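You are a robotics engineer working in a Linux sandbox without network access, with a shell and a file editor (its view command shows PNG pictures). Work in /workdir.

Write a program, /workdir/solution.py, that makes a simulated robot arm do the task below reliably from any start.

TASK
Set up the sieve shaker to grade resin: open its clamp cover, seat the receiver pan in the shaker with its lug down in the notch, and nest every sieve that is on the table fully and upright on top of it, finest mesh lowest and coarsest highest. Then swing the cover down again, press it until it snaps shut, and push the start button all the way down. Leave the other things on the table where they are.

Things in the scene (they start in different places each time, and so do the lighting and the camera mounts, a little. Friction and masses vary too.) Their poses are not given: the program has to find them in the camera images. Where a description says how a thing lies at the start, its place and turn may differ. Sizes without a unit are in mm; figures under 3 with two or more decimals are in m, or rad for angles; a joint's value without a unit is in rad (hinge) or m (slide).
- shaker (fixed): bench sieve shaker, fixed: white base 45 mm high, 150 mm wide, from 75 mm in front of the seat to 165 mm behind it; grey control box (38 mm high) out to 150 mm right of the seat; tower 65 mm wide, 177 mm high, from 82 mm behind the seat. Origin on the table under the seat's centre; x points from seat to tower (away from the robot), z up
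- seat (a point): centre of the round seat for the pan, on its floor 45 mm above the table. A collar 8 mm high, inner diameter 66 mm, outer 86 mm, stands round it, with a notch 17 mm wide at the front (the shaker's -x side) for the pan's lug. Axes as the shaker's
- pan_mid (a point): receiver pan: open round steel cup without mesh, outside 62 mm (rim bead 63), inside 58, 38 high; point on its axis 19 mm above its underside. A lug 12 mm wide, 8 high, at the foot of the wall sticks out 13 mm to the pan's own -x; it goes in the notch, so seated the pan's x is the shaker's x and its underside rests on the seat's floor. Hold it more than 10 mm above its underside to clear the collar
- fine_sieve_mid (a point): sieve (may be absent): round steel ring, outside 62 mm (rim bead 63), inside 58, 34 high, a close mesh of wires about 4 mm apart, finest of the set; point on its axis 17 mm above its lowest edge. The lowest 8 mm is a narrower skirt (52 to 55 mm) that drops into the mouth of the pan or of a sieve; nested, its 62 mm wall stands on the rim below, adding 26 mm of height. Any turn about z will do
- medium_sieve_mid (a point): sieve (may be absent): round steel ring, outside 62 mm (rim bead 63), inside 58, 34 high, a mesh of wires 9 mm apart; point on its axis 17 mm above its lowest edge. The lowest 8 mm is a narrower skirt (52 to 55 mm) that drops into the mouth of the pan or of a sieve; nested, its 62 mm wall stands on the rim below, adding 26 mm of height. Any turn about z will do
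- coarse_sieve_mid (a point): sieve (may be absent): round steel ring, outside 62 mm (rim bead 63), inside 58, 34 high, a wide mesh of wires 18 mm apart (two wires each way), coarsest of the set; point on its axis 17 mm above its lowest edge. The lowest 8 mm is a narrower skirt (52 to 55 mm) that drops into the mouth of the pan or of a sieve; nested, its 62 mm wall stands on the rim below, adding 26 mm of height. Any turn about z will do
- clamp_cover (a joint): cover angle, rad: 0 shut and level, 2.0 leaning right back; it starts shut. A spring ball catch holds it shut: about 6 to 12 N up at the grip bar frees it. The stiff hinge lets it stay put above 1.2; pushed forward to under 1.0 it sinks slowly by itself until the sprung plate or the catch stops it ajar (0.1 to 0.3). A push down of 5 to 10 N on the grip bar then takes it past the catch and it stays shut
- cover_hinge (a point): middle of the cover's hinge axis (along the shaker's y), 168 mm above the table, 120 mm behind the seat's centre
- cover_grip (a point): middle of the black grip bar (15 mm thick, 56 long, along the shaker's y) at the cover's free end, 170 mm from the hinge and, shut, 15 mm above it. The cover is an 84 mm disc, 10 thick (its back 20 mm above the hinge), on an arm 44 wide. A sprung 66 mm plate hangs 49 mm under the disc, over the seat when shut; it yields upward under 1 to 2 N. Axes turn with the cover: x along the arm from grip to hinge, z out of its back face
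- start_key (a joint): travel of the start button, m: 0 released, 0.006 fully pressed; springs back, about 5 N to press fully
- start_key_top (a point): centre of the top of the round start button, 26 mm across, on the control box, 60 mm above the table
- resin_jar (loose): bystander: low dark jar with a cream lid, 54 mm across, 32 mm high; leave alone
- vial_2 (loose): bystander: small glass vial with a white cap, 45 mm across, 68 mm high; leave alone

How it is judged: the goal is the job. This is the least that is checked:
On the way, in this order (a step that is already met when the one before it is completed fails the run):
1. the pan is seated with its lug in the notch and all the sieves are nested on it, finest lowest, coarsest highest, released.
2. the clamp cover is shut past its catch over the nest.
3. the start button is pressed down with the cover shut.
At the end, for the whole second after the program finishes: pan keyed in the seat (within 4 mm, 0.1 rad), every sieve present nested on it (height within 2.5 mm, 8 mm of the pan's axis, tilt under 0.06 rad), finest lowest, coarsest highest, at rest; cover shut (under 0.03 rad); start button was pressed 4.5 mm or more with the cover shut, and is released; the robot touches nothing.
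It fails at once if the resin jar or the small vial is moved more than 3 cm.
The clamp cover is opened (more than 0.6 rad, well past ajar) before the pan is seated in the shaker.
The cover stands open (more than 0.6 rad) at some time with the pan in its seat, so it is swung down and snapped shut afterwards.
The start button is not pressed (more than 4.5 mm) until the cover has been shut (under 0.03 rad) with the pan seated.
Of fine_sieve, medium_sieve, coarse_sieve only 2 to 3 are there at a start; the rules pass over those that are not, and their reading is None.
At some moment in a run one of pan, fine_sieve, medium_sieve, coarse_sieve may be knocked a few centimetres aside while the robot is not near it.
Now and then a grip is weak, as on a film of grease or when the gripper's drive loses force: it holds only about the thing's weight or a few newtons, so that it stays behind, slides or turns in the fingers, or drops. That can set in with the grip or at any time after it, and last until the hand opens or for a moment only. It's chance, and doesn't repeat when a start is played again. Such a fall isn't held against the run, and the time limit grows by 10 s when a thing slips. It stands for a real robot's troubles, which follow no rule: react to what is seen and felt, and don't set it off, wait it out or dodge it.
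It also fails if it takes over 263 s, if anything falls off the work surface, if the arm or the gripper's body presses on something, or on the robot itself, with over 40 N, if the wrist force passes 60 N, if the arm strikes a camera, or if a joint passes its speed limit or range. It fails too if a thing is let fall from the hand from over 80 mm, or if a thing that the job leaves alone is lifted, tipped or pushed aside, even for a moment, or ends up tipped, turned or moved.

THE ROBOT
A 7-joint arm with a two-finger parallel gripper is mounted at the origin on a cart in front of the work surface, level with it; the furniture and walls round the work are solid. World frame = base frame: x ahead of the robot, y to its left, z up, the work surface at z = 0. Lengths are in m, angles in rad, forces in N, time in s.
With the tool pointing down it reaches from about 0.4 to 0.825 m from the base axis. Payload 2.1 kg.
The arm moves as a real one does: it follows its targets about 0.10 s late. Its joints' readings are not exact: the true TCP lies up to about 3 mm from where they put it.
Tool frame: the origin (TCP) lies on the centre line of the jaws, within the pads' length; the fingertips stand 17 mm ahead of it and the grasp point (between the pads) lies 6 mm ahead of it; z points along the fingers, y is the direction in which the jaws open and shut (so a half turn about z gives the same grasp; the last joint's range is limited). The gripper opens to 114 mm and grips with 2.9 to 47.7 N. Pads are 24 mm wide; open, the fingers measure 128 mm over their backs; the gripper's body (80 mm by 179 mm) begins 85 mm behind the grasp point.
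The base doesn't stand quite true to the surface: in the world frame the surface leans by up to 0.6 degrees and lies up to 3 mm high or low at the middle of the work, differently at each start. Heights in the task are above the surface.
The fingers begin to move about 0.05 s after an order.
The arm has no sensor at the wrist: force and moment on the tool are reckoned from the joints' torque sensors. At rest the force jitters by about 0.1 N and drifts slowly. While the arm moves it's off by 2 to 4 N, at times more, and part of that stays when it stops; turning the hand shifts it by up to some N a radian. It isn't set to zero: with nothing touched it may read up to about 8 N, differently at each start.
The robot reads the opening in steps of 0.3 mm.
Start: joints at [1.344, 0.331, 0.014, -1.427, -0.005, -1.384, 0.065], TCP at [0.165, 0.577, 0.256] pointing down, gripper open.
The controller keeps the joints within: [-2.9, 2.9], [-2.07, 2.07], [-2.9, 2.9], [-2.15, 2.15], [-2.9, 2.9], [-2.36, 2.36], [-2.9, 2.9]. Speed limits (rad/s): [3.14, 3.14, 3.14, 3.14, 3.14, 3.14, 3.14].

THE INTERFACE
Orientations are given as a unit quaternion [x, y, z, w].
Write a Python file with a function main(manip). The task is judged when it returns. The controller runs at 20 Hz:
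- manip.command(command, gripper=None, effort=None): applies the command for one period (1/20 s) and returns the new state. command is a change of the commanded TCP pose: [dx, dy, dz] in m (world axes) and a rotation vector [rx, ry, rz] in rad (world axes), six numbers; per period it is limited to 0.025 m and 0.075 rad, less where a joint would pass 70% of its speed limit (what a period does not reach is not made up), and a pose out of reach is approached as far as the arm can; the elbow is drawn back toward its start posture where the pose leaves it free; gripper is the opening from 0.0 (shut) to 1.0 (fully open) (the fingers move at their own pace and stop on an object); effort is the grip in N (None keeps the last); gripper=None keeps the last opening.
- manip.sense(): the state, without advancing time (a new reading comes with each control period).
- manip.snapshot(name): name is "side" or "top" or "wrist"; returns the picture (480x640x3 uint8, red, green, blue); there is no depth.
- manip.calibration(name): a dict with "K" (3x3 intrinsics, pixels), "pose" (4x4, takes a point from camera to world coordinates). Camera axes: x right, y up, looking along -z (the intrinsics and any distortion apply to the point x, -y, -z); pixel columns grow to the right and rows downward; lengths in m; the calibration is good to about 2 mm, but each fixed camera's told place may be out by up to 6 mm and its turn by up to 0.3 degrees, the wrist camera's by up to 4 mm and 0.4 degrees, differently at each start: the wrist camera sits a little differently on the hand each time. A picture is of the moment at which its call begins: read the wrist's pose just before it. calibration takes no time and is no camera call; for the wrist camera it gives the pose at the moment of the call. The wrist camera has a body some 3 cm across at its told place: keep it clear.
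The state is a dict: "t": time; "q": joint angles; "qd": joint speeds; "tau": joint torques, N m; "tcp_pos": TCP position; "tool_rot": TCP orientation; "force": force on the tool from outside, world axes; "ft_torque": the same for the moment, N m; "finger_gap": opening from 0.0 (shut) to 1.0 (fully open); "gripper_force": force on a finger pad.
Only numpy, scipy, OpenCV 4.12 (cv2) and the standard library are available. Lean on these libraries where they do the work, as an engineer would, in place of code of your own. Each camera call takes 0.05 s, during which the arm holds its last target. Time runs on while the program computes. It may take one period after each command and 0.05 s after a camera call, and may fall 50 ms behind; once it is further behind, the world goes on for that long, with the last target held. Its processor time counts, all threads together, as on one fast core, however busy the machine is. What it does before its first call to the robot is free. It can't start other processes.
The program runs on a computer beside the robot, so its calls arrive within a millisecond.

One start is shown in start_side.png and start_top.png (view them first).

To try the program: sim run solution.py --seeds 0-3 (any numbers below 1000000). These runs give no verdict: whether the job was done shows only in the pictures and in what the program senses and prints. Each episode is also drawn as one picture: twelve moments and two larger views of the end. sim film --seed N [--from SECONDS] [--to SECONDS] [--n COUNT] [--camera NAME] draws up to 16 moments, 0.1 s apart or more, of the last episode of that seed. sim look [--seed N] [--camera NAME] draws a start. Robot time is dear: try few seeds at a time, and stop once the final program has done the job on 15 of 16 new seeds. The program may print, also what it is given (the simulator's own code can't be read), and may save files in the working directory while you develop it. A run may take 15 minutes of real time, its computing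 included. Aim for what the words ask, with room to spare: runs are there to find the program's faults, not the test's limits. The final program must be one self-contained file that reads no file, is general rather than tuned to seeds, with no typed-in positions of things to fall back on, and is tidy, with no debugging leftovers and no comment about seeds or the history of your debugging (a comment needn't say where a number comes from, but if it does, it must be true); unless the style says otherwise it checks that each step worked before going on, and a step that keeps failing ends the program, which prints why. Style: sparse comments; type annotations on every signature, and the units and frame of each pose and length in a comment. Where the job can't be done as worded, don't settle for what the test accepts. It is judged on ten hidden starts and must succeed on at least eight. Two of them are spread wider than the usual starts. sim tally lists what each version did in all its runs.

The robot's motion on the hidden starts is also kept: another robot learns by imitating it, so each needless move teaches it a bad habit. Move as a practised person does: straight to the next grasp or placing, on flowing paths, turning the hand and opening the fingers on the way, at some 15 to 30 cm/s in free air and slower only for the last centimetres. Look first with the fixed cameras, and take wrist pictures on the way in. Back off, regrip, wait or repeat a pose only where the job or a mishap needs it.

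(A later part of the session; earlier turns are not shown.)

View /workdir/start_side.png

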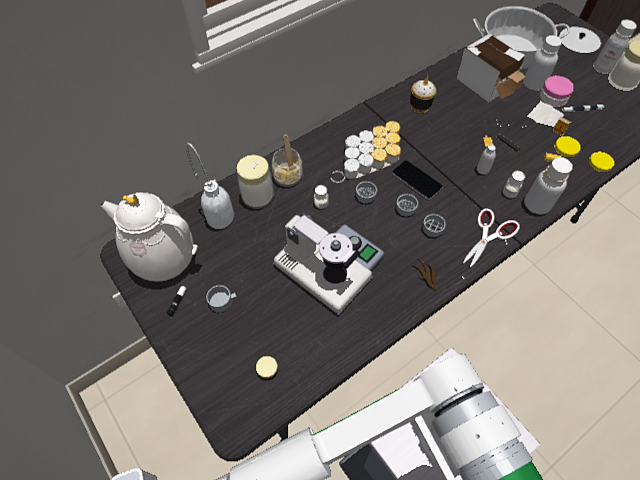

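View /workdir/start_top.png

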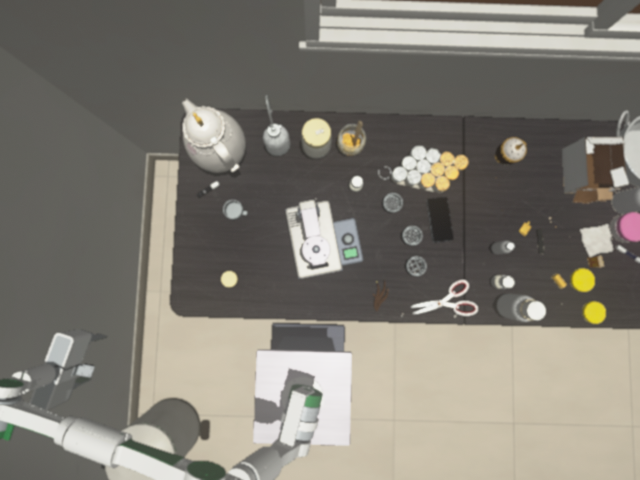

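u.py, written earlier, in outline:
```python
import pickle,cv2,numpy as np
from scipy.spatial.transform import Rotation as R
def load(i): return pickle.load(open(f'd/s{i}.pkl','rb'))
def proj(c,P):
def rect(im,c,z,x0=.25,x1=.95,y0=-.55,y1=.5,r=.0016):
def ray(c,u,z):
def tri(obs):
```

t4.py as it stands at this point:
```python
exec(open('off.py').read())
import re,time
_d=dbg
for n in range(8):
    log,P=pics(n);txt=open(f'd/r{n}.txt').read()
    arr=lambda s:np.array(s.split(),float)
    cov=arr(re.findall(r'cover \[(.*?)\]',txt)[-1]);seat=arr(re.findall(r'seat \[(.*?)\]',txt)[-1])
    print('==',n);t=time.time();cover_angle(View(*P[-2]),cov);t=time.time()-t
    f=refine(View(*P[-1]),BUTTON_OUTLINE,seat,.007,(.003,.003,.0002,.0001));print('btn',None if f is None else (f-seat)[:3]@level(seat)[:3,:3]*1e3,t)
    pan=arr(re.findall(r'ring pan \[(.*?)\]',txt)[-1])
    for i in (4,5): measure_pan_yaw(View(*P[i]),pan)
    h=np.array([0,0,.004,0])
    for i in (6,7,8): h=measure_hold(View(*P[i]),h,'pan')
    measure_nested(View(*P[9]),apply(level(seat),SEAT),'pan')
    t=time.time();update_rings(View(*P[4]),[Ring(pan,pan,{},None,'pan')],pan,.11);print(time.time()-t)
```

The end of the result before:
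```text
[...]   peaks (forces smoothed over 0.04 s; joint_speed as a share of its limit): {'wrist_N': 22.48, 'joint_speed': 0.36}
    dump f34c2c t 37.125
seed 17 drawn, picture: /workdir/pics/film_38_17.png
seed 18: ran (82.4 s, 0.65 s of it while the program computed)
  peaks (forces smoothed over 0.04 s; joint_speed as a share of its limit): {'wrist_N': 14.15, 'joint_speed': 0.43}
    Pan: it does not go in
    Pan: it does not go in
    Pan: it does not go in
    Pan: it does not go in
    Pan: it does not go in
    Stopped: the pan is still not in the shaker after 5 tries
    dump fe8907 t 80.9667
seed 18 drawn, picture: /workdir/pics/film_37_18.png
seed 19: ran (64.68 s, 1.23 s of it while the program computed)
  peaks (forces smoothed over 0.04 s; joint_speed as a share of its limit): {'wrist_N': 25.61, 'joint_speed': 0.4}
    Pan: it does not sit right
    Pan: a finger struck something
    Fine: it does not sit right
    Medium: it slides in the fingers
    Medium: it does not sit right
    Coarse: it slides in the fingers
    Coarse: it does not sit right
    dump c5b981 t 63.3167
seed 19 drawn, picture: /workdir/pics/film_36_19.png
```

```bash
cd /workdir; f() { grep -v ' sw \| gb \|INJ' d/r$1.txt | cut -c1-140; }; f 12 | sed -n '24,52p'; echo; f 15 | sed -n '3,45p'; echo; f 18 | sed -n '3,45p'; echo;  f 19 | grep -v 'astray\|sight\|push\|grasp' | head -90
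```

```text
13.32 seat [ 0.4781  0.1522  0.0041 -0.1546] [ 0.4771  0.1527  0.0024 -0.1546]
14.03 PIC 8 wrist
14.03 hold [-0.0005 -0.0005  0.0004  0.0105] 1.0 2
14.57 placed [ 0.012  -2.7869  4.5749] [-1.2562  0.2177  7.828 ]
15.12 PIC 9 wrist
15.12 hold [-0.0006 -0.0005  0.0004  0.0087] 0.96 1
15.97 placed [-0.1791 -0.1699 -1.0949] [-0.3714  1.2041  6.0244]
16.38 PIC 10 wrist
16.38    nest [ 0.097  -0.0026 -0.6963] 0.004 1.0
16.38 grasp fine -0.17 1.99 0.012
16.38 push 0.058293379383255864
17.27 PIC 11 wrist
17.27   sight [0.7149 0.2804 0.0036] 1.0 [0.2037 0.0044 0.0047 0.    ]
17.27   sight [ 0.6236  0.1691 -0.0054] 0.52 []
17.27   sight [0.5502 0.1838 0.0014] 0.31 []
17.27 grasp fine -0.25 1.87 0.032
17.93 PIC 12 wrist
17.93 grasp fine -0.25 1.79 0.032
18.32 PIC 13 wrist
18.32 grasp fine -0.25 1.79 0.032
18.73 PIC 14 wrist
18.73 MISHAP it is not to be seen where it stood
19.38 PIC 15 wrist
19.38    nest [0. 0. 0.] 0.0 0.0
19.93 PIC 16 wrist
19.93    nest [0. 0. 0.] 0.0 0.0
19.93   sight [0.7144 0.2798 0.0037] 1.0 [0.1452 0.0035 0.0043 0.    ]
19.93   sight [ 0.6107  0.1789 -0.0005] 0.5 []
19.93   sight [0.7726 0.2276 0.0048] 0.29 []

0.24 shaker [ 0.5691  0.0891 -0.     -0.1468] [('medium', ([ 0.4479, -0.3557, -0.    ]), 0.0), ('coarse', ([ 0.5593, -0.3443, -0.    ]), 0.0
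2.39 PIC 2 wrist
2.39 cover [ 0.5737  0.0871  0.0066 -0.1595]
2.79 PIC 3 wrist
2.79 cover [ 0.5744  0.0876  0.0006 -0.1496]
6.34 grasp pan -0.15 0.32 0.053
6.34 push 0.07912639896564144
8.19 PIC 4 wrist
8.19   sight [ 0.4777 -0.1592 -0.0001] 0.72 [0.035  0.0015 0.0029 0.1   ]
8.19    lugfit [-0.3142] [-0.3169] 0.7682468891143799 0.5714285714285714
8.19 grasp pan -0.15 0.22 0.051
8.54 PIC 5 wrist
8.54   sight [ 0.4783 -0.1595 -0.0005] 0.82 [0.035  0.0013 0.0026 0.1   ]
8.54    lugfit [-0.3142] [-0.3133] 0.7294745445251465 0.9523809523809523
10.44 PIC 6 wrist
10.44 hold [0.0005 0.0026 0.0039 0.025 ] 1.0 1
11.44 PIC 7 wrist
11.44 hold [0.0006 0.0028 0.0043 0.0166] 1.0 1
11.44    seatfits [([ 0.5748,  0.094 , -0.0011, -0.1496]), ([ 0.5744,  0.0947, -0.0072, -0.1496])] [ 0.5744  0.0876  0.0006 -0.1496]
11.44 seat [ 0.5748  0.094  -0.0011 -0.1496] [ 0.5744  0.0876  0.0006 -0.1496]
12.19 PIC 8 wrist
12.19 hold [0.0004 0.0028 0.004  0.012 ] 0.98 1
12.74 placed [ 2.2656 -0.3753  8.4253] [ 0.3449 -0.1916 10.2337]
13.24 PIC 9 wrist
13.24 hold [0.0003 0.0028 0.0057 0.0261] 0.98 1
13.69 placed [-0.3814 -1.2096 10.0845] [-3.0862  0.4746  7.7626]
14.24 PIC 10 wrist
14.24 hold [0.0003 0.0028 0.0058 0.0265] 0.99 1
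14.64 placed [ 1.9562  0.032  10.3136] [0.4648 1.932  6.0371]
15.24 PIC 11 wrist
15.24 hold [0.0003 0.0028 0.0057 0.0267] 0.97 1
15.64 placed [ 0.2356 -0.1664 10.0702] [-0.0943 -0.6856  9.2219]
16.29 PIC 12 wrist
16.29 hold [0.0003 0.0027 0.0058 0.0275] 0.97 1
16.69 placed [ 1.5028 -0.4096 10.2886] [ 0.1165 -0.6289  9.2407]
16.79 MISHAP it does not go in
16.79 grasp fine -0.15 0.02 0.06
20.54 PIC 13 wrist
20.54    nest [0. 0. 0.] 0.0 0.0
20.59   sight [ 0.4758 -0.1613  0.0005] 0.99 [0.035  0.0011 0.0105 0.0838]
20.59 grasp pan -0.15 0.2 0.06
20.79 PIC 14 wrist
20.79   sight [ 0.4756 -0.1614  0.0004] 0.97 [0.035  0.0022 0.0105 0.0844]

0.32 shaker [ 0.5473  0.1303  0.     -0.2073] [('coarse', ([ 0.5152, -0.3242,  0.    ]), 0.0), ('fine', ([0.4189, 0.27  , 0.    ]), 0.0), ('
2.32 PIC 2 wrist
2.32 cover [ 0.5438  0.1236  0.0088 -0.2095]
2.67 PIC 3 wrist
2.67 cover [ 0.5442  0.1235  0.0073 -0.2103]
6.17 grasp pan -2.03 4.52 0.166
6.17 push 0.052342834550682366
7.92 PIC 4 wrist
7.92   sight [ 0.4775 -0.2347  0.0049] 1.0 [0.035  0.0009 0.0024 0.0963]
7.92   sight [ 0.5144 -0.3251  0.0049] 0.84 [0.035  0.0575 0.1166 0.    ]
7.92    lugfit [-2.4784] [-2.4831] 1.0415234565734863 1.0
7.92 grasp pan -2.08 2.78 0.166
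8.32 PIC 5 wrist
8.32   sight [ 0.4782 -0.2351  0.004 ] 0.97 [0.035  0.0005 0.0015 0.0982]
8.32    lugfit [-2.4784] [-2.48] 0.7638737360636393 1.0
10.17 PIC 6 wrist
10.17 hold [ 0.0002 -0.0017  0.0055  0.0235] 0.99 1
12.17 PIC 7 wrist
12.17 hold [ 0.     -0.0016  0.0054  0.0202] 0.95 1
12.17    seatfits [([ 0.5452,  0.125 ,  0.013 , -0.2103]), ([ 0.5451,  0.1253,  0.0045, -0.2103])] [ 0.5442  0.1235  0.0073 -0.2103]
12.17 seat [ 0.5451  0.1253  0.0045 -0.2103] [ 0.5442  0.1235  0.0073 -0.2103]
12.87 PIC 8 wrist
12.87 hold [ 0.     -0.0016  0.0053  0.0175] 0.95 1
13.47 placed [ 0.7087 -1.1687  5.9104] [-4.8571 -0.7322  6.5475]
14.02 PIC 9 wrist
14.02 hold [-0.     -0.0016  0.0053  0.0186] 0.97 1
14.57 placed [ 0.1874 -0.5408  6.1908] [0.6437 1.5712 6.0526]
15.17 PIC 10 wrist
15.17 hold [-0.     -0.0016  0.0053  0.0165] 0.95 1
15.62 placed [1.8472 0.975  8.5539] [-0.5304  1.0051  7.5777]
16.22 PIC 11 wrist
16.22 hold [-0.     -0.0016  0.0053  0.0179] 0.97 1
16.77 placed [-0.1964 -0.1676  6.2647] [ 0.7962 -1.0277  8.1515]
17.47 PIC 12 wrist
17.47 hold [-0.     -0.0016  0.0053  0.0171] 0.95 1
17.97 placed [1.3339 0.9137 8.4743] [0.6217 0.2951 9.7363]
18.07 MISHAP it does not go in
18.07 grasp fine -0.18 0.32 0.142
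21.82 PIC 13 wrist
21.82   sight [ 0.5135 -0.3289  0.0058] 0.99 [0.035 0.049 0.071 0.   ]
21.82   sight [ 0.4806 -0.234   0.0048] 0.97 [0.035  0.0027 0.0115 0.087 ]
21.87 grasp pan -2.13 4.62 0.165
23.37 PIC 14 wrist

0.23 PIC 0 top
0.28 PIC 1 side
0.57 shaker [ 0.5896  0.0491 -0.     -0.2147] [('fine', ([ 0.5825, -0.1859,  0.    ]), 0.0), ('coarse', ([ 0.505 , -0.3653,  0.    ]), 0.0),
2.88 PIC 2 wrist
2.88 cover [ 0.585   0.0442  0.0061 -0.2317]
3.23 PIC 3 wrist
3.23 cover [ 0.585   0.0446  0.0029 -0.2198]
8.97 PIC 4 wrist
8.97    lugfit [2.7227] [2.7183] 0.9485018253326416 1.0
9.32 PIC 5 wrist
9.32    lugfit [2.6878] [2.7134] 0.9957343737284342 1.0
11.22 PIC 6 wrist
11.22 hold [-0.0025  0.0012  0.0067  0.0172] 1.0 2
13.78 PIC 7 wrist
13.78 hold [-0.0027  0.0011  0.0066  0.0188] 0.98 1
13.78    seatfits [([ 0.5844,  0.0449,  0.0058, -0.2198]), ([ 0.5841,  0.0446, -0.0029, -0.2198])] [ 0.585   0.0446  0.0029 -0.2198]
13.78 seat [ 0.5844  0.0449  0.0058 -0.2198] [ 0.585   0.0446  0.0029 -0.2198]
14.47 PIC 8 wrist
14.47 hold [-0.0027  0.0011  0.0066  0.0175] 0.98 1
15.38 placed [ 0.6694  0.3707 -1.5515] [2.378  0.6068 7.304 ]
15.82 PIC 9 wrist
15.82    nest [3.3106 0.6659 0.9047] 0.057 0.99
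15.82 MISHAP it does not sit right
16.43 PIC 10 wrist
16.43    nest [3.665  0.3969 0.4031] 0.058 0.93
17.12 PIC 11 wrist
17.12    nest [ 1.5488  2.5015 -8.6813] 0.036 0.86
17.53 PIC 12 wrist
17.93 PIC 13 wrist
19.13 MISHAP a finger struck something
19.23 LOST [-0.0002  0.0006 -0.0075  0.0043 -0.0018 -0.0024]
19.93 PIC 14 wrist
19.93    nest [3.0772 0.3702 0.1223] 0.043 0.93
20.78 PIC 15 wrist
21.13 PIC 16 wrist
21.53 PIC 17 wrist
23.13 PIC 18 wrist
23.13 hold [-0.001   0.0011 -0.0003 -0.0038] 1.0 1
24.13 PIC 19 wrist
24.13 hold [-0.001   0.0011 -0.0002 -0.0043] 0.99 1
24.13    nest [-0.0286  0.0307  0.2253] 0.054 0.91
25.13 PIC 20 wrist
25.13 hold [-0.001   0.0011 -0.0003 -0.0026] 0.99 1
25.13    nest [ 0.2522  1.5167 -0.5415] 0.038 0.83
26.03 PIC 21 wrist
26.03 hold [-0.001   0.0011 -0.0004 -0.0007] 0.97 1
27.03 placed [ 1.6323 -0.1164 -1.4431] [ 0.8772 -0.0843  8.2436]
27.48 PIC 22 wrist
27.48    nest [3.4671 0.6655 0.9914] 0.068 0.91
27.48 MISHAP it does not sit right
28.08 PIC 23 wrist
28.08    nest [3.4928 0.6932 0.5243] 0.04 0.88
29.78 PIC 24 wrist
30.18 PIC 25 wrist
31.83 PIC 26 wrist
31.83 hold [-0.0023  0.0012 -0.0041 -0.0045] 1.0 1
31.83 MISHAP it slides in the fingers
33.43 PIC 27 wrist
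33.59 PIC 28 wrist
33.94 PIC 29 wrist
35.64 PIC 30 wrist
35.64 hold [-0.0005  0.0012 -0.0011 -0.0043] 1.0 1
37.39 PIC 31 wrist
37.39 hold [-0.0005  0.0012 -0.0012 -0.0019] 1.0 1
37.46    nest [-0.1748  0.6535 -2.0068] 0.047 0.89
38.16 PIC 32 wrist
38.16 hold [-0.0005  0.0011 -0.0013 -0.0015] 0.99 1
39.01 placed [ 0.4369 -0.4943  0.297 ] [ 0.2508 -1.3127  6.5121]
39.41 PIC 33 wrist
39.41    nest [1.6956 0.0393 1.6563] 0.09 0.97
39.41 MISHAP it does not sit right
40.01 PIC 34 wrist
40.01    nest [1.851  1.2472 1.587 ] 0.057 0.89
40.56 PIC 35 wrist
40.62    nest [1.2655 1.8252 0.7301] 0.011 0.98
42.27 PIC 36 wrist
42.62 PIC 37 wrist
44.42 PIC 38 wrist
44.42 hold [-0.0021  0.0012 -0.0048 -0.0021] 1.0 1
44.42 MISHAP it slides in the fingers
46.97 PIC 39 wrist
47.17 PIC 40 wrist
47.52 PIC 41 wrist
49.32 PIC 42 wrist
49.32 hold [-0.0018  0.0011 -0.0016 -0.0021] 1.0 1
51.07 PIC 43 wrist
51.07 hold [-0.0019  0.0011 -0.0017 -0.0028] 0.99 1
51.07    nest [ 0.5321  0.5271 -1.6905] 0.044 0.87
51.77 PIC 44 wrist
51.77 hold [-0.0018  0.0011 -0.0017 -0.0045] 0.96 1
```

```bash
cd /workdir; python3 -c "
exec(open('off.py').read())
o=[pics(12)[1][i][0] for i in (1,12)]+[pics(15)[1][i][0] for i in (7,9)]+[pics(18)[1][i][0] for i in (7,9)]+[pics(19)[1][i][0] for i in (7,9)]
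cv2.imwrite('a.png',np.vstack([np.hstack(o[k:k+2]) for k in (0,2,4,6)])[...,::-1])"; head -4 d/r12.txt
```

View /workdir/a.png

```text
0.05 PIC 0 top
0.10 PIC 1 side
0.27 shaker [ 0.4774  0.1551  0.     -0.1621] [('coarse', ([ 0.4252, -0.4361,  0.    ]), 0.0), ('medium', ([ 0.4393, -0.2414,  0.    ]), 0.0), ('fine', ([0.6439, 0.2731, 0.    ]), 0.0), ('pan', ([ 0.6471, -0.2887,  0.    ]), 2.9)]
2.02 PIC 2 wrist
```

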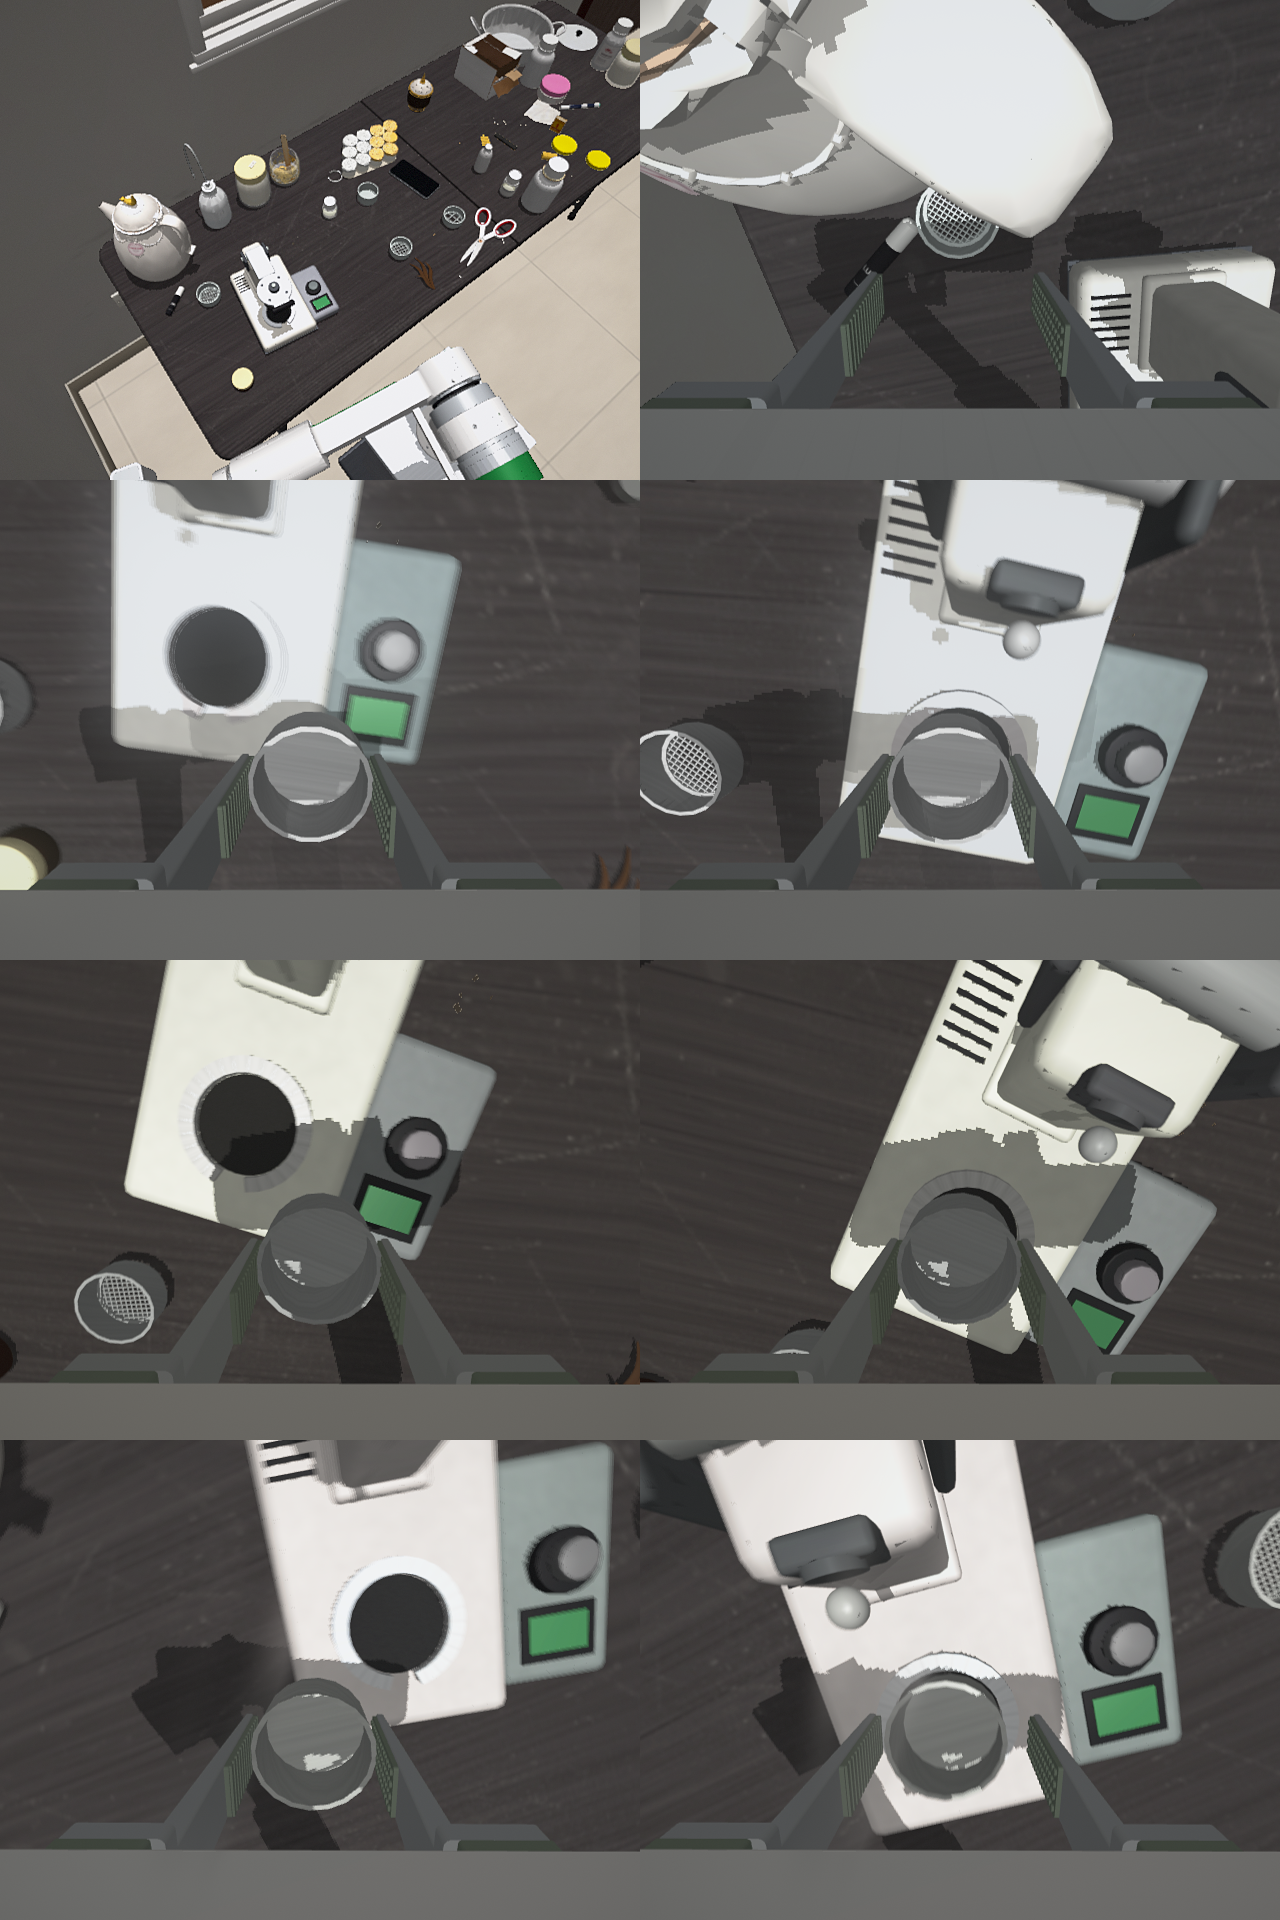

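```bash
cd /workdir; cat > t6.py <<'E'
exec(open('off.py').read())
import re
from u import srect
dbg=lambda *a:None
arr=lambda s:np.array(s.split(),float)
o=[]
for n in (15,18,19,12):
    log,P=pics(n);txt=open(f'd/r{n}.txt').read();cov=arr(re.findall(r'cover \[(.*?)\]',txt)[-1]);print(n,P[3][1].keys(),P[3][1]['K'].ravel(),cov)
    T=np.array([l[3]['t'] for l in log]);X=np.array([l[3]['tcp_pos'] for l in log]);Y=np.unwrap([np.arctan2(*Rotation.from_quat(l[3]['tool_rot']).as_matrix()[1::-1,0]) for l in log])
    row=[]
    for i in range(4,min(len(P),34)):
        v=View(*P[i]);k=np.searchsorted(T,P[i][2]['t']-1e-4);vel=(X[k]-X[k-1])/.05
        if P[i][2]['finger_gap']<.6: hide_ring(v,v.tool@FLIP@held_frame(np.array([0,0,.005,0]),'pan'),'pan')
        px=v.project(apply(level(cov),SEAT))
        if not(40<px[0]<600 and 30<px[1]<330): continue
        sh=circle(SEAT + 0.008 * UP, 0.033, 72, True)[np.r_[0:31, 42:72]];lit=sh.copy();lit[facing(lit, apply(np.linalg.inv(level(cov)), v.eye)) > 0, 2] = SEAT[2]
        f=[refine(v,ol,cov,.012,(.004,.004,1e-5,1e-4)) for ol in (lit,sh)]
        print(i,px.round(),'v',vel.round(2),'w',round((Y[k]-Y[k-1])/.05,2),'yaw',round(Y[k],3),[None if a is None else ((a-cov)[:2]*1e3).round(1) for a in f])
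    for i in (7,8,9): row.append(srect(*P[i][:2],cov,.053,-.07,.06,-.06,.06,.0004))
    o.append(np.hstack(row))
cv2.imwrite('a.png',np.vstack(o)[...,::-1])
E
python3 t6.py
```

View /workdir/a.png

```text
15 dict_keys(['K', 'pose']) [340.6007   0.     322.4012   0.     340.6007 243.183    0.       0.       1.    ] [ 0.5744  0.0876  0.0006 -0.1496]
4 [106. 178.] v [-0.18 -0.12 -0.15] w 0.01 yaw -0.143 [array([-6.3,  4.1]), array([-7.6, -1. ])]
7 [228. 178.] v [ 0.07  0.19 -0.02] w 0.16 yaw 0.007 [array([0.3, 6. ]), array([-0.8,  4.2])]
8 [321. 270.] v [ 0.03  0.03 -0.03] w -0.01 yaw 0.019 [None, None]
9 [322. 273.] v [0.03 0.01 0.02] w 0.24 yaw 0.073 [None, None]
10 [322. 271.] v [0.01 0.01 0.  ] w -0.43 yaw -0.031 [None, None]
11 [321. 271.] v [ 0.01  0.   -0.  ] w 0.56 yaw 0.145 [None, None]
12 [320. 269.] v [-0.01  0.   -0.01] w -0.55 yaw -0.109 [None, None]
17 [237. 180.] v [ 0.07  0.19 -0.01] w 0.13 yaw -0.007 [array([0.2, 6.1]), array([-0.6,  4.7])]
18 [322. 268.] v [ 0.04  0.03 -0.03] w -0.0 yaw 0.001 [None, None]
19 [322. 271.] v [0.03 0.01 0.01] w 0.23 yaw 0.053 [None, None]
20 [321. 268.] v [-0.02 -0.    0.  ] w -0.44 yaw -0.047 [None, None]
21 [322. 270.] v [ 0.02  0.01 -0.  ] w 0.56 yaw 0.126 [None, None]
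22 [321. 267.] v [-0.  0. -0.] w -0.55 yaw -0.127 [None, None]
28 [221. 193.] v [ 0.07  0.19 -0.01] w 0.0 yaw -0.16 [array([0.7, 6.3]), array([-0.3,  4.4])]
29 [320. 269.] v [ 0.03  0.04 -0.03] w -0.0 yaw -0.158 [None, None]
30 [322. 270.] v [0.02 0.01 0.02] w 0.23 yaw -0.104 [None, None]
31 [321. 268.] v [-0.01  0.    0.01] w -0.44 yaw -0.204 [None, None]
32 [322. 269.] v [ 0.01  0.   -0.  ] w 0.56 yaw -0.031 [None, None]
33 [320. 267.] v [-0.    0.   -0.01] w -0.55 yaw -0.285 [None, None]
18 dict_keys(['K', 'pose']) [340.6007   0.     322.4012   0.     340.6007 243.183    0.       0.       1.    ] [ 0.5442  0.1235  0.0073 -0.2103]
7 [249. 168.] v [-0.01  0.13 -0.01] w 0.81 yaw 0.123 [array([0.5, 1.6]), array([0.7, 1.3])]
8 [327. 273.] v [ 0.04  0.01 -0.03] w -0.02 yaw 0.192 [None, None]
9 [326. 276.] v [0.01 0.01 0.01] w 0.26 yaw 0.243 [None, None]
10 [323. 274.] v [-0.01 -0.    0.01] w -0.43 yaw 0.137 [None, None]
11 [322. 275.] v [ 0.01  0.   -0.  ] w 0.55 yaw 0.313 [None, None]
12 [322. 272.] v [-0.01  0.   -0.01] w -0.55 yaw 0.062 [None, None]
17 [206. 239.] v [ 0.    0.19 -0.01] w 0.23 yaw -0.611 [array([0.1, 3.2]), array([0.2, 3.2])]
18 [322. 266.] v [ 0.04  0.06 -0.03] w 0.03 yaw -0.592 [None, None]
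19 [324. 269.] v [0.   0.   0.01] w 0.23 yaw -0.54 [None, None]
20 [323. 267.] v [-0. -0.  0.] w -0.43 yaw -0.642 [None, None]
21 [324. 268.] v [ 0.02  0.01 -0.  ] w 0.55 yaw -0.466 [array([0.7, 1.7]), None]
22 [321. 268.] v [-0.01 -0.   -0.01] w -0.55 yaw -0.716 [None, None]
28 [210. 220.] v [ 0.01  0.19 -0.01] w -0.21 yaw -0.431 [array([0.6, 2.5]), array([0.7, 2.5])]
29 [322. 268.] v [ 0.04  0.05 -0.03] w 0.03 yaw -0.442 [None, None]
30 [322. 271.] v [0.   0.   0.01] w 0.24 yaw -0.391 [None, None]
31 [321. 271.] v [-0.   -0.01  0.  ] w -0.44 yaw -0.494 [None, None]
32 [324. 271.] v [ 0.02  0.01 -0.  ] w 0.56 yaw -0.315 [None, None]
33 [321. 267.] v [-0.   -0.   -0.01] w -0.55 yaw -0.566 [None, None]
19 dict_keys(['K', 'pose']) [340.6007   0.     322.4012   0.     340.6007 243.183    0.       0.       1.    ] [ 0.585   0.0446  0.0029 -0.2198]
7 [398. 184.] v [-0.02 -0.09 -0.01] w -0.77 yaw -0.399 [array([-0.7, -0.3]), array([-0.8,  0.5])]
8 [315. 270.] v [ 0.03 -0.04 -0.03] w 0.02 yaw -0.466 [None, None]
9 [311. 277.] v [-0.03 -0.    0.08] w 0.0 yaw -0.464 [array([-0.1,  2.3]), array([-0.1,  2.3])]
10 [317. 257.] v [0.01 0.   0.09] w -0.0 yaw -0.463 [array([0.9, 2.1]), array([0.8, 2.1])]
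11 [314. 198.] v [-0.06  0.01  0.09] w 0.0 yaw -0.463 [array([-1.7,  4.3]), array([-1.7,  3.5])]
12 [315. 195.] v [-0.03  0.03  0.08] w 0.02 yaw -0.462 [array([-0.7,  3.9]), array([-0.8,  3.4])]
13 [322. 186.] v [-0.03  0.03  0.01] w 0.59 yaw -0.342 [array([-0.6,  3. ]), array([-0.8,  3.1])]
14 [323. 251.] v [ 0.01 -0.01  0.1 ] w -0.02 yaw -0.293 [array([0.7, 2.1]), array([0.7, 2.1])]
15 [136. 280.] v [-0.   -0.26 -0.02] w 0.09 yaw -0.258 [array([0.2, 1. ]), array([0.2, 0.9])]
19 [232. 204.] v [-0.02  0.18  0.02] w 0.0 yaw -0.238 [None, array([0.7, 5. ])]
20 [390. 193.] v [0.   0.08 0.  ] w -0.0 yaw -0.231 [None, array([-3.1, -4.4])]
21 [318. 258.] v [ 0.02 -0.05 -0.02] w -0.01 yaw -0.238 [array([0.8, 1.7]), array([0.8, 1.7])]
22 [317. 261.] v [-0.01 -0.    0.08] w 0.0 yaw -0.234 [array([0.3, 2.3]), array([0.3, 2.1])]
23 [320. 247.] v [ 0.   -0.    0.09] w -0.0 yaw -0.234 [array([0.6, 1.8]), array([0.6, 2. ])]
31 [243. 191.] v [0.09 0.19 0.02] w 0.01 yaw -0.179 [array([2.1, 5.1]), array([2.1, 5.2])]
32 [323. 251.] v [ 0.04  0.04 -0.02] w 0.0 yaw -0.17 [array([0.9, 2.2]), array([0.9, 2.2])]
33 [321. 255.] v [-0.01 -0.    0.04] w -0.01 yaw -0.174 [array([0.4, 2.1]), array([0.3, 2. ])]
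12 dict_keys(['K', 'pose']) [340.6007   0.     322.4012   0.     340.6007 243.183    0.       0.       1.    ] [ 0.4771  0.1527  0.0024 -0.1546]
7 [243. 187.] v [-0.01  0.15 -0.  ] w 0.81 yaw 0.101 [array([ 1. , -0.2]), array([1.2, 0.3])]
8 [319. 272.] v [ 0.03  0.06 -0.03] w 0.22 yaw 0.164 [None, None]
9 [322. 271.] v [-0.   -0.02  0.  ] w 0.21 yaw 0.217 [None, None]
10 [316. 274.] v [-0.01 -0.    0.05] w 0.01 yaw 0.225 [array([ 1.1, -0.4]), array([ 1.1, -0.5])]
```

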